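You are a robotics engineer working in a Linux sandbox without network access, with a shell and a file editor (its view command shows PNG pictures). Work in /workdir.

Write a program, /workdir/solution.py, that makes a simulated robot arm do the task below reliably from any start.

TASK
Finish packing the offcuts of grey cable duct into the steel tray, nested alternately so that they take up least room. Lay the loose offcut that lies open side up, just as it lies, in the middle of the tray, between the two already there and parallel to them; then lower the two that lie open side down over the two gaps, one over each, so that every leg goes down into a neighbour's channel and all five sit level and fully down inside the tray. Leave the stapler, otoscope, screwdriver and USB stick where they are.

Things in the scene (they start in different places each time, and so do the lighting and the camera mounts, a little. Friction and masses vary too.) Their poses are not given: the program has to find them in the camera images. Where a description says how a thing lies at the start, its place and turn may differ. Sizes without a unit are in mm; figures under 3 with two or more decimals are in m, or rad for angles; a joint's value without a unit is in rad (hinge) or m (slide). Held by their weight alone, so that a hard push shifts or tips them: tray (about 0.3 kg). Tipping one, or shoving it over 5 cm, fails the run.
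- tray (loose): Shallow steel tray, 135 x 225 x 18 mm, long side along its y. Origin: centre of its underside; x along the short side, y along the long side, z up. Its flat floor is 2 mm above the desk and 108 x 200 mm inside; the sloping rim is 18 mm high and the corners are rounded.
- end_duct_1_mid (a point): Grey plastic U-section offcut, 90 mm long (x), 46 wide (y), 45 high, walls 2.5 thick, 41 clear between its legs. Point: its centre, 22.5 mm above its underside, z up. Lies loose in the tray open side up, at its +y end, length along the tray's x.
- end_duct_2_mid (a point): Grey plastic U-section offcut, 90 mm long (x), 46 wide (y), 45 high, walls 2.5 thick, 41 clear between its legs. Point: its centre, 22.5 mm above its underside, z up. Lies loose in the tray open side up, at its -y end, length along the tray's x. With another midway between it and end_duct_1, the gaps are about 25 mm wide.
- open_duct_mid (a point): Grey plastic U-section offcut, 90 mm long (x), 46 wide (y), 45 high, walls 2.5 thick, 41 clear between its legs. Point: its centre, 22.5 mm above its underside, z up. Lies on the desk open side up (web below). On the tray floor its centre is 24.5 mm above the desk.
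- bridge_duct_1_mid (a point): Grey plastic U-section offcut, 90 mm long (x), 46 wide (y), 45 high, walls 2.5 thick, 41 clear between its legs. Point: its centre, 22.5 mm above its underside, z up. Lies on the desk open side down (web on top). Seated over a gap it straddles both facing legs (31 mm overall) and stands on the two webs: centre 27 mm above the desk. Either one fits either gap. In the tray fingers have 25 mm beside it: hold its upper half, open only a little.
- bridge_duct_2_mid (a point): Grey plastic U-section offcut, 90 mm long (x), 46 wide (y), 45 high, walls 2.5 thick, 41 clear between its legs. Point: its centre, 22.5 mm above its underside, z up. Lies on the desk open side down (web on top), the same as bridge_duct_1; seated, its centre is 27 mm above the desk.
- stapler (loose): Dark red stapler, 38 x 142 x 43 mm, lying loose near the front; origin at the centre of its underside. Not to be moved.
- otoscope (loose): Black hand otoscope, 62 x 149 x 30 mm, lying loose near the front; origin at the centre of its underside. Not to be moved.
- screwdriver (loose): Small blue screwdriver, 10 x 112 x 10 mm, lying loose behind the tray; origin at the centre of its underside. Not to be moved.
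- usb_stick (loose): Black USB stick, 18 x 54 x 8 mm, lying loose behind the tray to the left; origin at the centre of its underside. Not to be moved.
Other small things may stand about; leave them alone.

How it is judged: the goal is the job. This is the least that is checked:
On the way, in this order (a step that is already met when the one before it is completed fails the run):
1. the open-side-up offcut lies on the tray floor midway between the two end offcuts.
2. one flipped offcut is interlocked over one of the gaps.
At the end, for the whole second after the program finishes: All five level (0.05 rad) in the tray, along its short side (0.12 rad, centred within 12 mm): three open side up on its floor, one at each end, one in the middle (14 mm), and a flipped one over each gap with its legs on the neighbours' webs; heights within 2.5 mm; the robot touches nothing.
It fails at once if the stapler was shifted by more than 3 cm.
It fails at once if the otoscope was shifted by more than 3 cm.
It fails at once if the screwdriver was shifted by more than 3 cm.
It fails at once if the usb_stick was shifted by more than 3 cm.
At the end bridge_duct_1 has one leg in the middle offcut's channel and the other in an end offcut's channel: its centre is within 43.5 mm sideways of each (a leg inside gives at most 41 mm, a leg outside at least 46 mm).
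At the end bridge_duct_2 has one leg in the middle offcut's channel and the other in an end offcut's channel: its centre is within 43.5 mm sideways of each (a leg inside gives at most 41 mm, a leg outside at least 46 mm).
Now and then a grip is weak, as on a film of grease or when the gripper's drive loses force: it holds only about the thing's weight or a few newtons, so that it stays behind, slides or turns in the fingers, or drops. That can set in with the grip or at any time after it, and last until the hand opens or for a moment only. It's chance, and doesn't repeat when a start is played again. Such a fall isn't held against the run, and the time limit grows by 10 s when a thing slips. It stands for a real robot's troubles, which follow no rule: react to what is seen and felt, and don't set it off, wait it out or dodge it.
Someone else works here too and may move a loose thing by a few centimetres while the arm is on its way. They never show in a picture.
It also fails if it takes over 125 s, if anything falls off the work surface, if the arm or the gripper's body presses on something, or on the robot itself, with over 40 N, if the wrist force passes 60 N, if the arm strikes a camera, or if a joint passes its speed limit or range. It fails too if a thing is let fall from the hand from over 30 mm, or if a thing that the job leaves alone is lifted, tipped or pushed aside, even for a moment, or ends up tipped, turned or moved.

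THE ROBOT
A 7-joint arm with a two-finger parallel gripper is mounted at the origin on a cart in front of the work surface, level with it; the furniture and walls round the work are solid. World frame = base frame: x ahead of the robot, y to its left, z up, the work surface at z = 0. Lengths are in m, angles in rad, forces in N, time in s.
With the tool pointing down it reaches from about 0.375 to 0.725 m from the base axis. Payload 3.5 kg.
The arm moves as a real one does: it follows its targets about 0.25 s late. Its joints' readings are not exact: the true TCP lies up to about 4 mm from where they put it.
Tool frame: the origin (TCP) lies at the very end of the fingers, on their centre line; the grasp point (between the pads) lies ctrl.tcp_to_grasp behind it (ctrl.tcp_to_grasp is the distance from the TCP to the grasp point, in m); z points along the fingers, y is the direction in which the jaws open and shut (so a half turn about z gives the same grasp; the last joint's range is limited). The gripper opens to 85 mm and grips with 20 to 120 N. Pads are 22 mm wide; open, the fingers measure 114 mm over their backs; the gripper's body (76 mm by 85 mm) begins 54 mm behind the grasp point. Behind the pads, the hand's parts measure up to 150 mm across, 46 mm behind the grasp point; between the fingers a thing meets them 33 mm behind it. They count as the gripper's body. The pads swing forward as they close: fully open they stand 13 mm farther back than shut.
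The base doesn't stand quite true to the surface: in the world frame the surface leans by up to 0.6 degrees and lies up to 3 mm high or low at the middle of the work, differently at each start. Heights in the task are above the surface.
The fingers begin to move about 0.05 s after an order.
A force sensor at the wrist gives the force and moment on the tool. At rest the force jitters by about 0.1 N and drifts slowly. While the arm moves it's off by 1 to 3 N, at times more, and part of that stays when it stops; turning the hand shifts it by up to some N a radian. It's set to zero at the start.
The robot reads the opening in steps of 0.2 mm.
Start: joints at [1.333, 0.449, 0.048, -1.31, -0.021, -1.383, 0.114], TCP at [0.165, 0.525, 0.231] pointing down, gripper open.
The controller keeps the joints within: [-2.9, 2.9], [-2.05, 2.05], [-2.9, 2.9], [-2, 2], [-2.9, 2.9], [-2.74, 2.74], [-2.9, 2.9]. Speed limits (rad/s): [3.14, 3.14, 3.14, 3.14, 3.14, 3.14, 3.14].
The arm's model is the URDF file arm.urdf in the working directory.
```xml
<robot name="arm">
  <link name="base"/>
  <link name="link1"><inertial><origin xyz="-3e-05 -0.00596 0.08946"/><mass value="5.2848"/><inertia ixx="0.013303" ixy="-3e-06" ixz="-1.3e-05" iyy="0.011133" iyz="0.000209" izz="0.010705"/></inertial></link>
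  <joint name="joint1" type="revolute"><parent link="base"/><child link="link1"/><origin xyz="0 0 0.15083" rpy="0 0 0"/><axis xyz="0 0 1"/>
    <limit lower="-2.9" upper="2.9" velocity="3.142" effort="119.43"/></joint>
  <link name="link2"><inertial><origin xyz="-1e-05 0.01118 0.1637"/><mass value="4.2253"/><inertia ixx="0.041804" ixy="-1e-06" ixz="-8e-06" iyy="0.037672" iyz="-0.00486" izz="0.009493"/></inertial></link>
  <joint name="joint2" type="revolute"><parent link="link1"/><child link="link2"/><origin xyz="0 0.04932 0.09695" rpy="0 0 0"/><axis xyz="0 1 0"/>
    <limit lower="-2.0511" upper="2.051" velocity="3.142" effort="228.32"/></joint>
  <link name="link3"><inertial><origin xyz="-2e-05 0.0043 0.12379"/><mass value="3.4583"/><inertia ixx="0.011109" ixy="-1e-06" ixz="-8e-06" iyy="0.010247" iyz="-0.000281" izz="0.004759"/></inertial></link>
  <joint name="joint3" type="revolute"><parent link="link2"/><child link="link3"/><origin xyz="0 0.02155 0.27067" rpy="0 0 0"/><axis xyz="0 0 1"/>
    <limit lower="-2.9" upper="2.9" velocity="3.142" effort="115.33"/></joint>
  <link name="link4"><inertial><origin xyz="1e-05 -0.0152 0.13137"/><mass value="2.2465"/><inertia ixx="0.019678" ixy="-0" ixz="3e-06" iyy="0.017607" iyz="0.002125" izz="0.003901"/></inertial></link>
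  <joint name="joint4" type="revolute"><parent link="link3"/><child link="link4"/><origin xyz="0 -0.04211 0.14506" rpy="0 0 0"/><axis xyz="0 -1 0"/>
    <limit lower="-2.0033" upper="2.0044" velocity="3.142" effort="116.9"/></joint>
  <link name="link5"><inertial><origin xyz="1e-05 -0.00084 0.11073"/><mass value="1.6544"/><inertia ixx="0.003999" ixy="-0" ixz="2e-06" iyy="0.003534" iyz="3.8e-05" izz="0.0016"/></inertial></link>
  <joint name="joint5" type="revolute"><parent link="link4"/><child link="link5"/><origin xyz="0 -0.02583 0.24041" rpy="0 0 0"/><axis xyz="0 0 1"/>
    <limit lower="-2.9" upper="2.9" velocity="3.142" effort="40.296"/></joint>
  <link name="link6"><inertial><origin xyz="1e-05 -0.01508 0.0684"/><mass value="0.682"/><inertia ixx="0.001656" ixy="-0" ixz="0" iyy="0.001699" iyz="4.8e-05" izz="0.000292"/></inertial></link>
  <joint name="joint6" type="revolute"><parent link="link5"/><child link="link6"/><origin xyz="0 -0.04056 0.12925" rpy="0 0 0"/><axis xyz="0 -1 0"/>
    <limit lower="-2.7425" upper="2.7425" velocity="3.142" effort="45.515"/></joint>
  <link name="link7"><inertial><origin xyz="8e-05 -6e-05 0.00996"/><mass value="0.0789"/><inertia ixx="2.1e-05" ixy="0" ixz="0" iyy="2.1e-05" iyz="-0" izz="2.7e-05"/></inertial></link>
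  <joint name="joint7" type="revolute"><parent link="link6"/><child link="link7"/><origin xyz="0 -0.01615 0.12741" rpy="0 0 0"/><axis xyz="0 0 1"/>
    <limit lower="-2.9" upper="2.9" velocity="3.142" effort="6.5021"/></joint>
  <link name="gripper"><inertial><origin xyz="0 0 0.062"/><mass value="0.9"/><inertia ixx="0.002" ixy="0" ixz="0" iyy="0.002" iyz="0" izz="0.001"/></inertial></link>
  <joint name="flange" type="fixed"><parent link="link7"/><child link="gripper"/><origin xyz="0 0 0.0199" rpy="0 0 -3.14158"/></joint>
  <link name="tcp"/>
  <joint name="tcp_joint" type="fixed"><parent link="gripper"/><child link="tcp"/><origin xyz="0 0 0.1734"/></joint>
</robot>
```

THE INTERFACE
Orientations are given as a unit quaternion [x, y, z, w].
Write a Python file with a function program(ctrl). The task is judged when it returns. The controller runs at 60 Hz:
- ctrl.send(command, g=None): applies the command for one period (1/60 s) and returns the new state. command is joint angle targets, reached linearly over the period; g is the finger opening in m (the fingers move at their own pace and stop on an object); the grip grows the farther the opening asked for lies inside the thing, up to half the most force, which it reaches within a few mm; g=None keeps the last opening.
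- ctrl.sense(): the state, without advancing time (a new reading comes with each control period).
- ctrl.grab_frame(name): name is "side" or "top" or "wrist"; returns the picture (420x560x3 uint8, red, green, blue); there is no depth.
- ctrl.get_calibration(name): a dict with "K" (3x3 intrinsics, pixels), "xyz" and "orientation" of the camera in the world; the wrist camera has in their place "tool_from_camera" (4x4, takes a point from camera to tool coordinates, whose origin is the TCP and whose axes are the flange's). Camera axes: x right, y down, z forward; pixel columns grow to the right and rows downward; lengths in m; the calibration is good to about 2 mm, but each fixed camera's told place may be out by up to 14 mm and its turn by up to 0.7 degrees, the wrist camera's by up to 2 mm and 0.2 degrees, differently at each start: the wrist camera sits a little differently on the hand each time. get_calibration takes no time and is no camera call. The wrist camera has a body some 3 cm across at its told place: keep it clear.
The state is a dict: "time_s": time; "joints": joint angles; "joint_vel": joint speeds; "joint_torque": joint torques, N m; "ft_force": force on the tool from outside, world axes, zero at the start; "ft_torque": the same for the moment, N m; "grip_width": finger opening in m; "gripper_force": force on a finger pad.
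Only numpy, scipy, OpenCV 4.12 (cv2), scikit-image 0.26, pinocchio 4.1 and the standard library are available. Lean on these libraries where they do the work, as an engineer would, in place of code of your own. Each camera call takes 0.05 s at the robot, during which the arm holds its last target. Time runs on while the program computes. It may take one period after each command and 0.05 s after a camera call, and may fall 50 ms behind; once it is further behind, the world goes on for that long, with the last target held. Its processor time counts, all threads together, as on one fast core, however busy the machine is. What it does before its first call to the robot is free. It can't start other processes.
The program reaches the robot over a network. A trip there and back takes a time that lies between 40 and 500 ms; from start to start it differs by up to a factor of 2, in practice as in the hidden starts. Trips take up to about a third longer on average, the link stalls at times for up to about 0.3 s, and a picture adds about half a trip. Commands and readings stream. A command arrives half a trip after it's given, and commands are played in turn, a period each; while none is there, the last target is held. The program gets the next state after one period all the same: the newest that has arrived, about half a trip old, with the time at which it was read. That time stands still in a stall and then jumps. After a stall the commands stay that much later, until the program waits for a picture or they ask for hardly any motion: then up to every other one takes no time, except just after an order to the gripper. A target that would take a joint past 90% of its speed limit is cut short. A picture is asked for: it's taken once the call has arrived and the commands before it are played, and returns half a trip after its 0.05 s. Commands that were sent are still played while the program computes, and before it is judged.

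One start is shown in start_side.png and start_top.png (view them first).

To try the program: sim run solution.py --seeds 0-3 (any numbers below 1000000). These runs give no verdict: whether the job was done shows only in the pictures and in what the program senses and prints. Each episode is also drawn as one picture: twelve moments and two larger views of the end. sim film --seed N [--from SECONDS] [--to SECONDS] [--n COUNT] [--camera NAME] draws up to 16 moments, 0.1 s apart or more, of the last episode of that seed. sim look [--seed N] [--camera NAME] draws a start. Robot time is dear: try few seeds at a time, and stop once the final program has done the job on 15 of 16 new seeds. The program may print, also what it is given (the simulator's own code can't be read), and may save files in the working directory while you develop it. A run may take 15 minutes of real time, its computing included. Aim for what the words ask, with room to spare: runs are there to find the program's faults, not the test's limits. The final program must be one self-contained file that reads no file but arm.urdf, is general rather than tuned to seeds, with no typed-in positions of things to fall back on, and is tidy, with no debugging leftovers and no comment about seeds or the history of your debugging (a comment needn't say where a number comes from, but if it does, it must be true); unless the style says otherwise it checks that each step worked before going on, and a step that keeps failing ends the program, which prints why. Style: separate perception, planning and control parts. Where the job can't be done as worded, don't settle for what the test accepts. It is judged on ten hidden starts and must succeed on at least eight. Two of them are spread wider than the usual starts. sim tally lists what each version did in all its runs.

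View /workdir/start_side.png

View /workdir/start_top.png

```bash
cd /workdir; ls -la; sim --help; sim run --help; sim look --help; sim film --help; nproc; python -V
```

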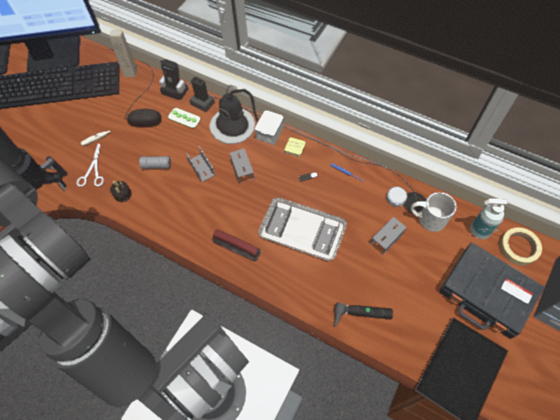

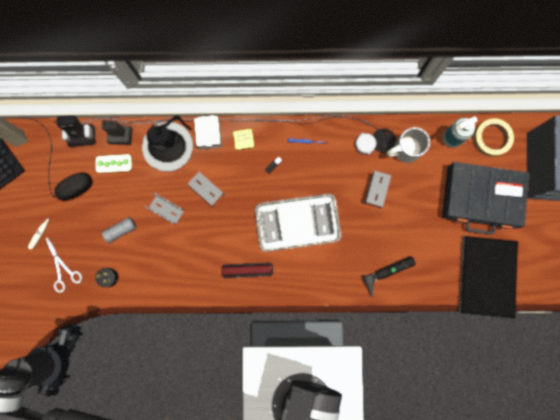

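```text
total 724
drwxr-xr-x  3 agent agent   4096 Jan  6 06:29 .
drwxr-xr-x 23 root  root    4096 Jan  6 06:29 ..
-rw-r--r--  1 agent agent   3482 Jan  1  1970 arm.urdf
drwxr-xr-x  2 agent agent   4096 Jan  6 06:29 pics
-rw-r--r--  1 agent agent 387078 Jan  1  1970 start_side.png
-rw-r--r--  1 agent agent 332693 Jan  1  1970 start_top.png
usage: sim [-h] {run,look,film,tally} ...

positional arguments:
  {run,look,film,tally}

options:
  -h, --help            show this help message and exit
usage: sim run [-h] [--seeds SEEDS] [--film] program

positional arguments:
  program

options:
  -h, --help     show this help message and exit
  --seeds SEEDS
  --film
usage: sim look [-h] [--seed SEED] [--camera CAMERA]

options:
  -h, --help       show this help message and exit
  --seed SEED
  --camera CAMERA
usage: sim film [-h] [--seed SEED] [--from START] [--to STOP] [--n N]
                [--camera CAMERA]

options:
  -h, --help       show this help message and exit
  --seed SEED
  --from START
  --to STOP
  --n N
  --camera CAMERA
4
Python 3.13.15
```

```bash
cd /workdir; ls pics; for s in 0 1 2 3 4 5; do sim look --seed $s --camera top; done; sim look --seed 0 --camera wrist; sim tally; ls pics; cat arm.urdf | head -5
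```

```text
picture: /workdir/pics/look_1.png
picture: /workdir/pics/look_2.png
picture: /workdir/pics/look_3.png
picture: /workdir/pics/look_4.png
picture: /workdir/pics/look_5.png
picture: /workdir/pics/look_6.png
picture: /workdir/pics/look_7.png
no runs yet
look_1.png
look_2.png
look_3.png
look_4.png
look_5.png
look_6.png
look_7.png
<robot name="arm">
  <link name="base"/>
  <link name="link1"><inertial><origin xyz="-3e-05 -0.00596 0.08946"/><mass value="5.2848"/><inertia ixx="0.013303" ixy="-3e-06" ixz="-1.3e-05" iyy="0.011133" iyz="0.000209" izz="0.010705"/></inertial></link>
  <joint name="joint1" type="revolute"><parent link="base"/><child link="link1"/><origin xyz="0 0 0.15083" rpy="0 0 0"/><axis xyz="0 0 1"/>
    <limit lower="-2.9" upper="2.9" velocity="3.142" effort="119.43"/></joint>
```

```bash
cd /workdir; python -c "
import cv2,numpy as np
ims=[cv2.imread(f'pics/look_{i}.png') for i in range(1,8)]
print([i.shape for i in ims])
cv2.imwrite('m.png',np.vstack([np.hstack(ims[0:3]),np.hstack(ims[3:6])]))"
```

View /workdir/m.png

View /workdir/pics/look_7.png

```text
[(420, 560, 3), (420, 560, 3), (420, 560, 3), (420, 560, 3), (420, 560, 3), (420, 560, 3), (420, 560, 3)]
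```

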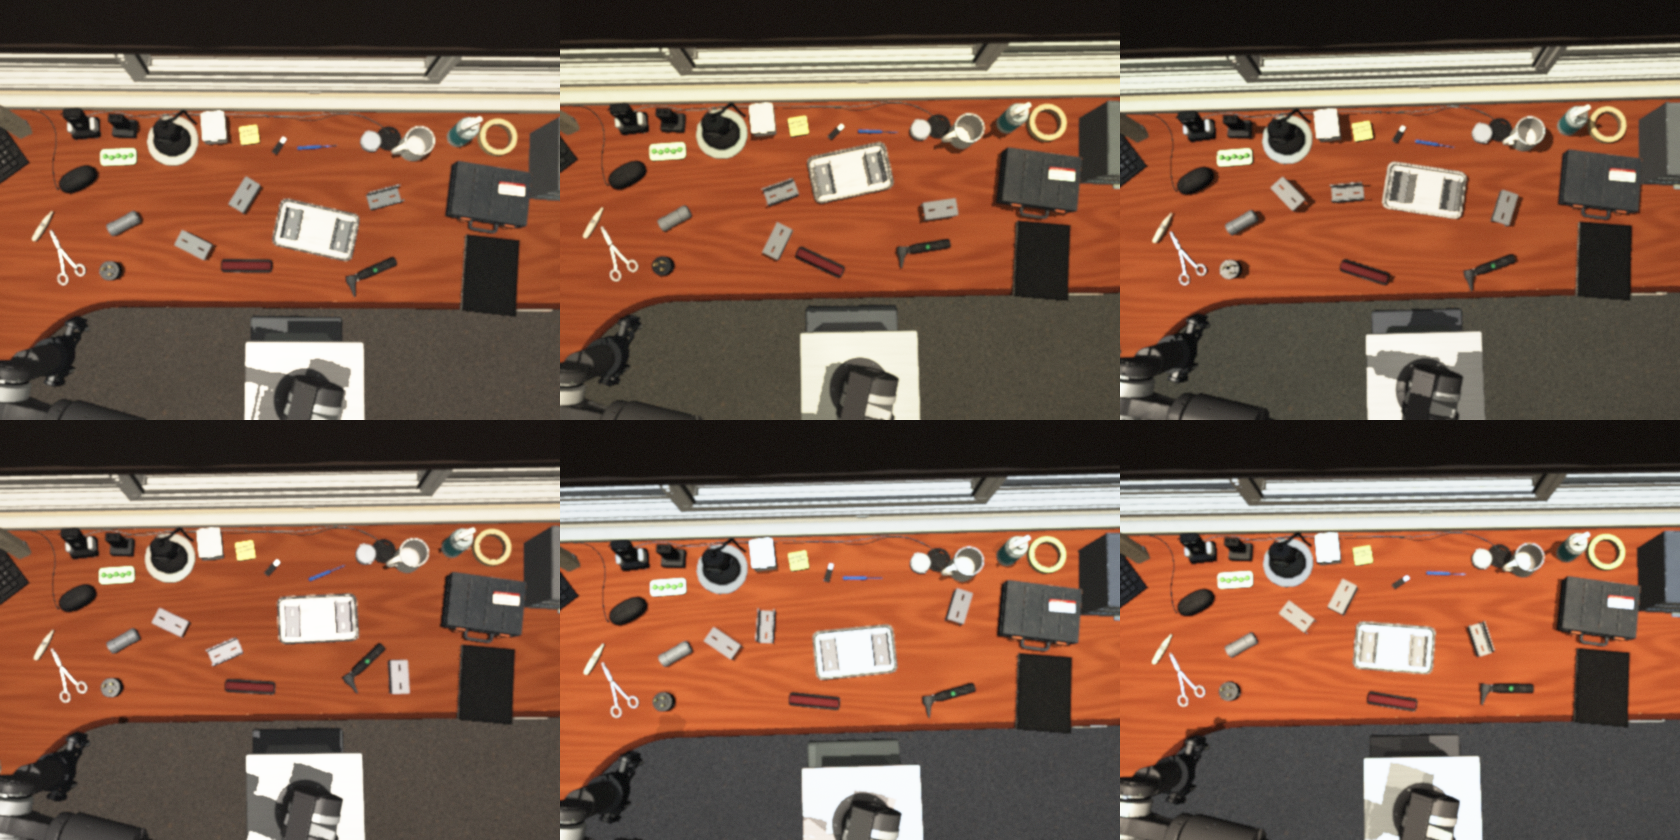

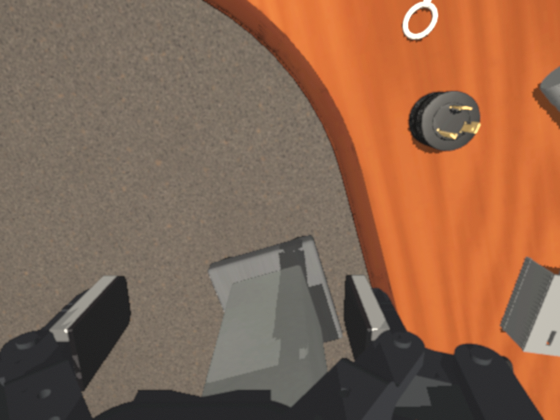

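```bash
cd /workdir; mkdir -p dev; cat > dev/p0.py <<'E'
import numpy as np, pickle, time
def program(ctrl):
    np.set_printoptions(precision=4,suppress=True)
    c={n:ctrl.get_calibration(n) for n in ("side","top","wrist")}
    print(c); print(ctrl.tcp_to_grasp); s=ctrl.sense(); print(s); print([a for a in dir(ctrl) if a[0]!='_'])
    im={}
    for n in c:
        im[n]=ctrl.grab_frame(n); print(ctrl.sense()['time_s'])
    pickle.dump((c,im,s),open('dev/p0.pkl','wb'))
E
sim run dev/p0.py --seeds 0; ls dev
```

```text
seed 0: ran (2.5 s)
  peaks (forces smoothed over 0.04 s; joint_speed as a share of its limit): {'wrist_N': 0.01, 'joint_speed': 0.0}
  printed:
    {'side': {'K': array([[477.9714,   0.    , 287.2728],
           [  0.    , 477.9714, 202.4338],
           [  0.    ,   0.    ,   1.    ]]), 'xyz': array([-0.0448, -0.2405,  1.2139]), 'orientation': array([ 0.8201, -0.5199,  0.1179, -0.208 ])}, 'top': {'K': array([[534.8657,   0.    , 277.9528],
           [  0.    , 534.8657, 205.2148],
           [  0.    ,   0.    ,   1.    ]]), 'xyz': array([0.3417, 0.0678, 1.4975]), 'orientation': array([-0.7045,  0.7069, -0.0432,  0.0461])}, 'wrist': {'K': array([[365.4127,   0.    , 282.9644],
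           [  0.    , 365.4127, 208.1068],
           [  0.    ,   0.    ,   1.    ]]), 'tool_from_camera': array([[-0.0007, -0.9568, -0.2907,  0.0742],
           [ 1.    , -0.0003, -0.0013,  0.0195],
           [ 0.0012, -0.2907,  0.9568, -0.1428],
           [ 0.    ,  0.    ,  0.    ,  1.    ]])}}
    0.0187
    {'time_s': 0.0, 'joints': array([ 1.332 ,  0.4513,  0.0505, -1.31  , -0.0175, -1.3832,  0.1144]), 'joint_vel': array([-0.0011, -0.0003, -0.0004,  0.0002,  0.0004,  0.001 ,  0.0001]), 'joint_torque': array([ -0.0343, -32.6965,  -2.1143,  17.6649,  -1.2766,  -0.798 ,
             0.0074]), 'ft_force': array([0., 0., 0.]), 'ft_torque': array([-0.0042, -0.0027, -0.0063]), 'gripper_force': 0.0, 'grip_width': 0.085425}
    ['PlanningError', 'get_calibration', 'grab_frame', 'send', 'sense', 'tcp_to_grasp']
    0.2667
    0.6583
    1.0917
1 run
p0.pkl
p0.py
```

```bash
cd /workdir; cat > dev/k.py <<'E'
import numpy as np, pinocchio as pin
np.set_printoptions(precision=3,suppress=True)
m=pin.buildModelFromUrdf('arm.urdf'); d=m.createData(); f=m.getFrameId('tcp')
q0=np.array([1.333, 0.449, 0.048, -1.31, -0.021, -1.383, 0.114])
pin.framesForwardKinematics(m,d,q0); print(d.oMf[f])
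for i in range(1,8): print(d.oMi[i].translation)
def T(p,yaw):
    c,s=np.cos(yaw),np.sin(yaw)
    return pin.SE3(np.array([[c,s,0],[s,-c,0],[0,0,-1.]]),np.array(p))
def ik(Tt,q):
    q=q.copy()
    for i in range(200):
        pin.framesForwardKinematics(m,d,q)
        e=np.r_[Tt.translation-d.oMf[f].translation,pin.log3(Tt.rotation@d.oMf[f].rotation.T)]
        J=pin.computeFrameJacobian(m,d,q,f,pin.LOCAL_WORLD_ALIGNED)
        J=np.vstack([J,np.eye(7)[2]]); e=np.r_[e,-q[2]]
        dq=np.linalg.solve(J.T@J+1e-5*np.eye(7),J.T@e); q+=dq*min(1,.2/abs(dq).max())
    return q,np.linalg.norm(e)
for r in (.3,.35,.4,.5,.6,.7,.75,.8):
  for z in (.02,.1,.2,.3):
    print(r,z,*ik(T([r,0,z],0),np.array([0,.449,0,-1.3,0,-1.38,0.])))
E
python dev/k.py
```

```text
  R =
    0.299951     0.953955 -0.000178004
    0.953955    -0.299951  0.000120257
  6.1327e-05 -0.000205879           -1
  p =   0.1647 0.524822 0.231184

[0.    0.    0.151]
[-0.048  0.012  0.248]
[-0.041  0.131  0.492]
[0.015 0.184 0.621]
[0.085 0.411 0.576]
[0.149 0.528 0.552]
[0.165 0.525 0.424]
0.3 0.02 [ 0.18   0.233  0.    -2.34  -0.    -0.568  0.18 ] 1.3090296896190147e-16
0.3 0.1 [ 0.18   0.039  0.    -2.247 -0.    -0.855  0.18 ] 2.1245415596163278e-16
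0.3 0.2 [ 0.18  -0.113  0.    -2.073  0.    -1.182  0.18 ] 2.8585715544409545e-17
0.3 0.3 [ 0.18  -0.176  0.    -1.845  0.    -1.472  0.18 ] 2.0512543214395836e-16
0.35 0.02 [ 0.154  0.323  0.    -2.201 -0.    -0.618  0.154] 7.350673877073618e-17
0.35 0.1 [ 0.154  0.152 -0.    -2.118 -0.    -0.871  0.154] 2.082791273843096e-16
0.35 0.2 [ 0.154  0.012 -0.    -1.956 -0.    -1.174  0.154] 1.5567322591493154e-16
0.35 0.3 [ 0.154 -0.051 -0.    -1.737 -0.    -1.456  0.154] 5.762683455428428e-17
0.4 0.02 [ 0.135  0.409 -0.    -2.057  0.    -0.675  0.135] 2.829315497891498e-16
0.4 0.1 [ 0.135  0.258  0.    -1.981  0.    -0.903  0.135] 7.668651603305645e-18
0.4 0.2 [ 0.135  0.13   0.    -1.827  0.    -1.184  0.135] 6.603580588936604e-17
0.4 0.3 [ 0.135  0.07  -0.    -1.614  0.    -1.458  0.135] 5.811002963317038e-17
0.5 0.02 [ 0.108  0.583 -0.    -1.747 -0.    -0.812  0.108] 1.189533826410791e-16
0.5 0.1 [ 0.108  0.463  0.    -1.677  0.    -1.002  0.108] 6.838944016197616e-18
0.5 0.2 [ 0.108  0.359 -0.    -1.531 -0.    -1.251  0.108] 2.858571554140828e-17
0.5 0.3 [ 0.108  0.313 -0.    -1.319 -0.    -1.51   0.108] 1.6776171399949242e-16
0.6 0.02 [ 0.09   0.772 -0.    -1.387  0.    -0.983  0.09 ] 7.091790596804342e-17
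0.6 0.1 [ 0.09   0.677 -0.    -1.316 -0.    -1.149  0.09 ] 3.1111726376281173e-17
0.6 0.2 [ 0.09   0.6   -0.    -1.162 -0.    -1.38   0.09 ] 8.805262687586659e-17
0.6 0.3 [ 0.09   0.583 -0.    -0.918 -0.    -1.641  0.09 ] 1.0251209527995976e-16
0.7 0.02 [ 0.077  1.008 -0.    -0.92   0.    -1.214  0.077] 1.3009979332739417e-16
0.7 0.1 [ 0.077  0.939 -0.    -0.83   0.    -1.373  0.077] 8.382562485274392e-17
0.7 0.2 [ 0.077  0.912  0.    -0.609  0.    -1.621  0.077] 2.2776719378879225e-16
0.7 0.3 [ 0.077  1.033 -0.    -0.1   -0.    -2.009  0.077] 0.006884461616814662
0.75 0.02 [ 0.072  1.179 -0.    -0.57  -0.    -1.392  0.072] 2.501805511116324e-16
0.75 0.1 [ 0.072  1.144  0.    -0.425 -0.    -1.573  0.072] 7.408573349763738e-17
0.75 0.2 [ 0.072  1.174 -0.    -0.1   -0.    -1.868  0.072] 0.011848934562435525
0.75 0.3 [ 0.072  1.061 -0.    -0.1   -0.    -1.98   0.072] 0.05129578836061119
0.8 0.02 [ 0.067  1.373 -0.    -0.173 -0.    -1.595  0.067] 0.018136272979258572
0.8 0.1 [ 0.067  1.305 -0.    -0.112 -0.    -1.725  0.067] 0.03195984160823191
0.8 0.2 [ 0.067  1.194 -0.    -0.1   -0.    -1.847  0.067] 0.058939460349355356
0.8 0.3 [ 0.068  1.086 -0.    -0.1   -0.    -1.954  0.068] 0.09628364636752895
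```

```bash
cd /workdir; cat > dev/t1.py <<'E'
import pickle,cv2,numpy as np
from scipy.spatial.transform import Rotation as Rot
c,im,s=pickle.load(open('dev/p0.pkl','rb'))
out=[]
for n in ('top','side'):
    K=c[n]['K'];R=Rot.from_quat(c[n]['orientation']).as_matrix();t=c[n]['xyz']
    # rectified, 1 mm/px
    A=np.array([[0,-.001,.9],[-.001,0,.65],[0,0,.0]]);A=A-np.outer(t,[0,0,1]);
    H=K@R.T@A
    out.append(cv2.warpPerspective(im[n],H,(1300,600),flags=cv2.INTER_CUBIC|cv2.WARP_INVERSE_MAP))
cv2.imwrite('m.png',np.vstack(out)[...,::-1])
E
python dev/t1.py
```

View /workdir/m.png

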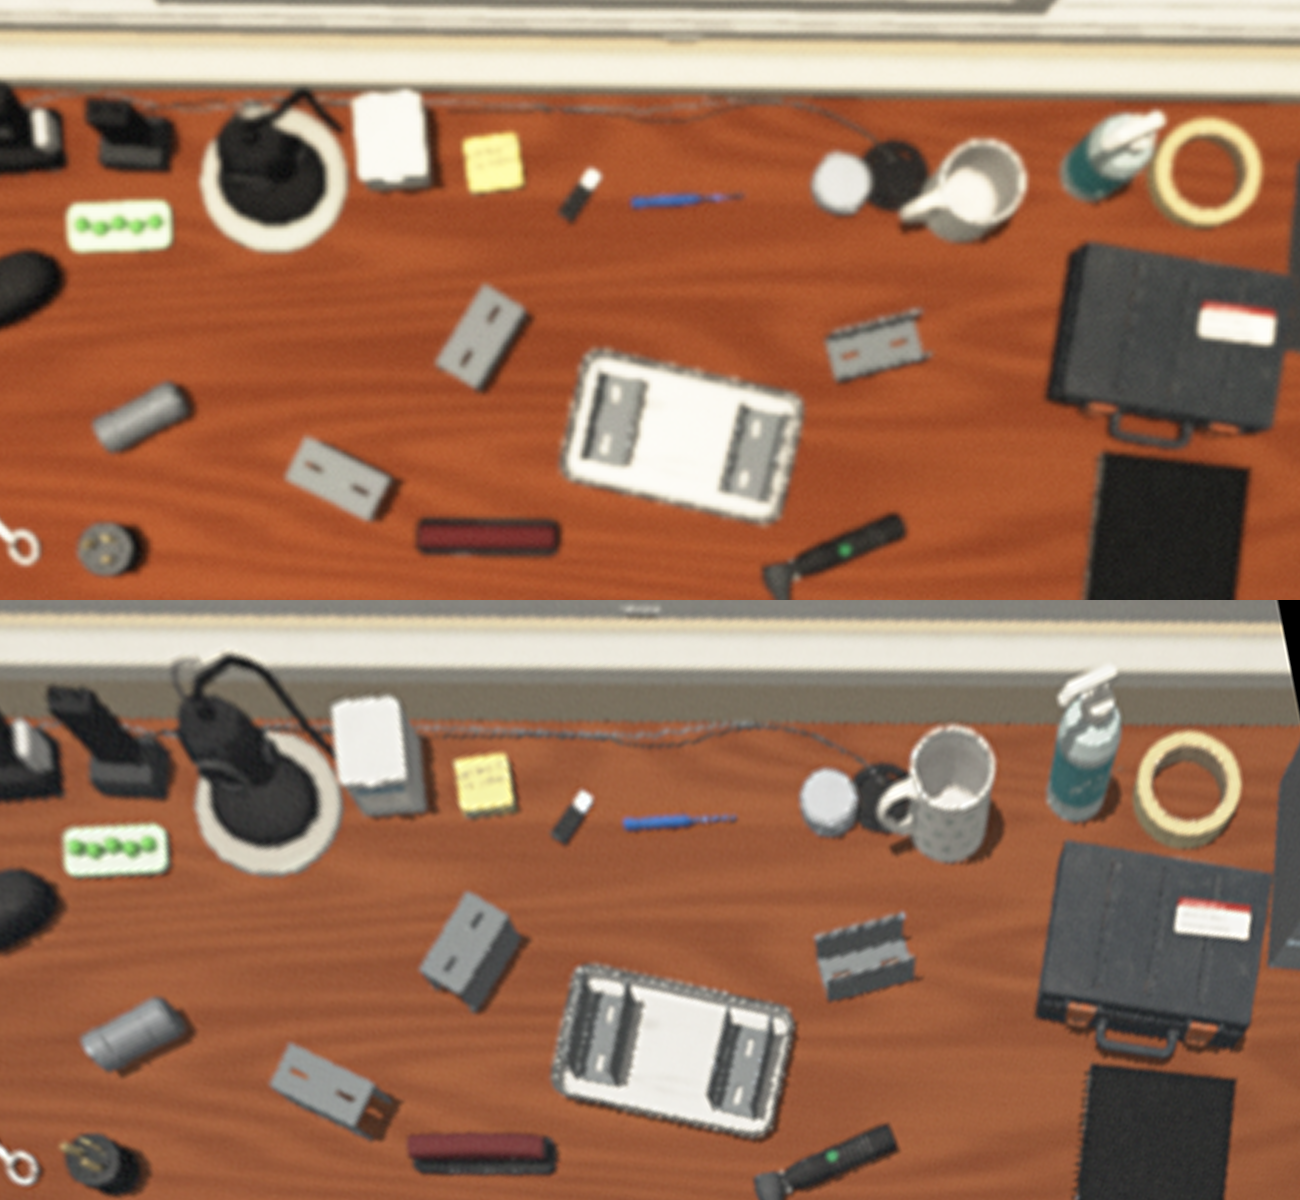

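```bash
cd /workdir; cat > dev/base.py <<'E'
import numpy as np, pinocchio as pin, cv2, pickle
from scipy.spatial.transform import Rotation as Rot
m=pin.buildModelFromUrdf('arm.urdf'); d=m.createData(); f=m.getFrameId('tcp')
def T(p,yaw):
    c,s=np.cos(yaw),np.sin(yaw)
    return pin.SE3(np.array([[c,s,0],[s,-c,0],[0,0,-1.]]),np.array(p,float))
def fk(q):
    pin.framesForwardKinematics(m,d,q); return d.oMf[f].homogeneous.copy()
def ik(Tt,q):
    q=q.copy()
    for i in range(60):
        pin.framesForwardKinematics(m,d,q)
        e=np.r_[Tt.translation-d.oMf[f].translation,pin.log3(Tt.rotation@d.oMf[f].rotation.T),-q[2]]
        if abs(e).max()<1e-6:break
        J=np.vstack([pin.computeFrameJacobian(m,d,q,f,pin.LOCAL_WORLD_ALIGNED),np.eye(7)[2]])
        dq=np.linalg.solve(J.T@J+1e-5*np.eye(7),J.T@e); q+=dq*min(1,.2/abs(dq).max())
    return q
def coarse(im,c):
    K=c['K'];R=Rot.from_quat(c['orientation']).as_matrix();t=c['xyz']
    A=np.array([[0,-.002,.8],[-.002,0,.6],[0,0,.03]])-np.outer(t,[0,0,1])
    r=cv2.warpPerspective(im,K@R.T@A,(600,260),flags=cv2.INTER_LINEAR|cv2.WARP_INVERSE_MAP).astype(float)
    mask=((r[...,0]-r[...,2])/(r.sum(2)+1)<.15)&(r.mean(2)>60)
    cs,_=cv2.findContours(cv2.morphologyEx(mask.astype('u1'),cv2.MORPH_OPEN,np.ones((3,3))),cv2.RETR_EXTERNAL,cv2.CHAIN_APPROX_SIMPLE)
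    out=[]
    for k in cs:
        (u,v),(w,h),a=cv2.minAreaRect(k)
        if w<h:w,h,a=h,w,a+90
        a=np.radians(a)
        out.append((.8-.002*v,.6-.002*u,np.arctan2(-np.cos(a),-np.sin(a)),w*2,h*2,cv2.contourArea(k)/(w*h+1e-9)))
    return out
E
cat dev/base.py > dev/p1.py; cat >> dev/p1.py <<'E'
def program(ctrl):
    import time
    np.set_printoptions(precision=4,suppress=True)
    c={n:ctrl.get_calibration(n) for n in ("side","top","wrist")}
    st={'q':ctrl.sense()['joints'].copy()}; log=[]
    def go(p,yaw,t):
        q0=st['q'];q1=ik(T(p,yaw),q0); n=int(60*max(t,abs(q1-q0).max()/1.1))
        q1=np.clip(q1,-2.85,2.85)
        for i in range(1,n+1):
            s=i/n;s=s**3*(10-15*s+6*s*s); x=ctrl.send(q0+(q1-q0)*s); log.append((q0+(q1-q0)*s,x))
        st['q']=q1
        for i in range(40): x=ctrl.send(q1); log.append((q1,x))
    shots=[]
    def shot(tag):
        im=ctrl.grab_frame('wrist'); s=ctrl.sense(); shots.append((tag,im,s['joints'].copy(),st['q'].copy()))
    top=ctrl.grab_frame('top'); side=ctrl.grab_frame('side')
    B=coarse(top,c['top'])
    tray=[b for b in B if 200<b[3]<260 and 115<b[4]<160][0]
    D=[b for b in B if 80<b[3]<110 and 41<b[4]<66 and np.hypot(b[0],b[1])<.7 and b[0]<.68]
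    print(np.array(D),tray)
    W=lambda a:(a+np.pi/2)%np.pi-np.pi/2
    items=sorted([('duct',b[0],b[1],b[2]) for b in D]+[('tray',tray[0],tray[1],tray[2]+np.pi/2)],key=lambda b:-b[2])
    for tag,x,y,a in items:
        az=np.arctan2(y,x);a=az+W(a-az); u=np.array([np.cos(a),np.sin(a)])
        p=np.array([x,y])-.03*u
        go([*p,.15],a,1.5); shot((tag,x,y,a))
        go([*p,.085],a,.8); shot((tag,x,y,a))
        go([*p,.15],a,.6)
    pickle.dump((c,top,side,shots,log),open('dev/d_%d.pkl'%int(c['top']['K'][0,2]*1000),'wb'))
E
sim run dev/p1.py --seeds 0,2,4 ; ls dev
```

```text
seed 0: ran (25.07 s, 0.19 s of it while the program computed)
  peaks (forces smoothed over 0.04 s; joint_speed as a share of its limit): {'wrist_N': 1.13, 'joint_speed': 0.52}
  printed:
    [[ 0.4204  0.3068 -2.0344 94.8093 48.2991  0.9465]
     [ 0.5498 -0.2191  1.8245 92.4975 49.2603  0.8941]
     [ 0.5585  0.1668  2.5899 93.0273 52.2787  0.9315]] (0.46132495117187505, -0.029491088867187543, np.float64(-1.7960731067599425), 223.7416534423828, 133.538330078125, 0.9536755221212563)
seed 2: ran (25.84 s)
  peaks (forces smoothed over 0.04 s; joint_speed as a share of its limit): {'wrist_N': 2.0, 'joint_speed': 0.55}; upsets: ['open_duct was moved 19 mm at 4.3 s']
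  printed:
    [[ 0.4998 -0.2345  2.7886 93.7355 52.4484  0.919 ]
     [ 0.5584  0.2064  1.6352 90.0064 49.9606  0.8917]
     [ 0.5605  0.3745 -2.3562 94.7523 50.9117  0.9378]] (0.5574923400878906, -0.011665222167968836, np.float64(-1.7590178334183095), 227.80899047851562, 136.21759033203125, 0.9576047613017437)
seed 4: ran (25.06 s)
  peaks (forces smoothed over 0.04 s; joint_speed as a share of its limit): {'wrist_N': 1.42, 'joint_speed': 0.33}
  printed:
    [[ 0.486   0.3712 -2.1996 93.3723 48.3771  0.9307]
     [ 0.5272  0.2533  3.0466 90.0686 49.1111  0.893 ]
     [ 0.5633 -0.2797  2.7901 93.7624 50.6993  0.9193]] (0.44846691894531254, 0.012529174804687515, np.float64(1.6332150969500103), 219.57156372070312, 132.49148559570312, 0.9611787634471588)
seed 0 drawn, picture: /workdir/pics/film_4_0.png
seed 2 drawn, picture: /workdir/pics/film_4_2.png
seed 4 drawn, picture: /workdir/pics/film_4_4.png
3 run
base.py
d_277952.pkl
k.py
p0.pkl
p0.py
p1.py
t1.py
```

```bash
cd /workdir; sed -i "s/c\['top'\]\['K'\]\[0,2\]\*1000/c['top']['xyz'][0]*1e5/" dev/p1.py; python -c "
import pickle,cv2,numpy as np
np.set_printoptions(precision=4,suppress=True)
c,top,side,shots,log=pickle.load(open('dev/d_277952.pkl','rb'))
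print(c['wrist'])
ims=[s[1][...,::-1] for s in shots]
cv2.imwrite('m.png',np.vstack([np.hstack(ims[0:3]),np.hstack(ims[3:6]),np.hstack(ims[5:8])]))
for s in shots: print(s[2]-s[3])
print(np.std([l[1]['joints'] for l in log[-10:]],0))
for l in log[60:200:6]: print(l[0][0],l[1]['joints'][0],l[1]['time_s'],l[1]['ft_force'])
"
```

View /workdir/m.png

```text
{'K': array([[365.4127,   0.    , 282.9644],
       [  0.    , 365.4127, 208.1068],
       [  0.    ,   0.    ,   1.    ]]), 'tool_from_camera': array([[-0.0007, -0.9568, -0.2907,  0.0742],
       [ 1.    , -0.0003, -0.0013,  0.0195],
       [ 0.0012, -0.2907,  0.9568, -0.1428],
       [ 0.    ,  0.    ,  0.    ,  1.    ]])}
[ 0.001  -0.0001  0.0001  0.0001 -0.     -0.0003 -0.    ]
[-0.0001 -0.0001  0.      0.0001  0.0001 -0.0001 -0.    ]
[ 0.0011  0.     -0.0003  0.0001  0.0001 -0.0001  0.    ]
[-0.0001 -0.0001  0.      0.0001 -0.0001 -0.      0.    ]
[ 0.0002  0.0001 -0.0001  0.0001 -0.0001 -0.0001 -0.    ]
[-0.     -0.0001 -0.      0.     -0.0001 -0.     -0.    ]
[ 0.0002 -0.0001  0.0003 -0.0001  0.0003  0.0001  0.    ]
[ 0.     -0.0001 -0.      0.0001 -0.     -0.0001 -0.    ]
[0.     0.001  0.     0.0014 0.     0.0025 0.    ]
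0.8471679156440304 1.2104059984682056 1.7083 [-1.0476  0.2161 -0.1186]
0.796163154540157 1.1424108667223027 1.825 [ 0.4357  0.4138 -0.0701]
0.7600014301554138 1.0982256248552174 1.8917 [1.5005 0.8602 0.0255]
0.7390096738184814 1.0048084314944383 2.025 [-0.4247  0.4774  0.6469]
0.7308355747498396 0.9412572255789763 2.1167 [-0.9186  0.462   1.4153]
0.7298819019866423 0.869750003213421 2.225 [ 1.0568 -1.0808  0.5914]
0.7298819019866423 0.8257360070330046 2.3083 [ 0.4986  1.1491 -0.5258]
0.7298819019866423 0.790340874636588 2.3917 [ 0.9173 -0.5059 -0.8217]
0.7298819019866423 0.7549040988817175 2.5167 [ 0.5374 -0.5411  0.1786]
0.7298819019866423 0.7411727507263891 2.6167 [ 0.5892 -0.5791  0.2276]
0.7298819019866423 0.73485706841639 2.725 [-0.0036  0.3396  0.0458]
0.7298819019866423 0.7331094043276647 2.7917 [-0.1654  0.4007  0.0855]
0.7298819017813861 0.731076493381529 3.3417 [0.2734 0.2313 0.4032]
0.7298818974740062 0.7315132975904339 3.4167 [0.0729 0.2755 0.0453]
0.7298818853305343 0.7326092588714097 3.5417 [0.2367 0.4343 0.0073]
0.7298818664522588 0.7324260558060206 3.6083 [0.2856 0.7007 0.1397]
0.7298818449901908 0.7311585023843523 3.7333 [0.2933 0.2146 0.4055]
0.7298818261119153 0.7304681890655307 3.8417 [-0.1383  0.3347  0.8276]
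0.7298818139684434 0.730109398844707 3.9417 [-0.2641  0.0231  0.0215]
0.7298818096610635 0.7300511782915782 3.9667 [-0.0738 -0.3392 -0.0439]
0.7298818094558074 0.7300511782915782 3.9667 [-0.0738 -0.3392 -0.0439]
0.7298818094558074 0.7298107425336903 4.2417 [ 0.107  -0.5529 -1.2339]
0.7298818094558074 0.7297954223996059 4.35 [-0.1193  0.13   -0.7187]
0.7298818094558074 0.7297993151932519 4.4333 [ 0.3163 -0.1997  0.1502]
```

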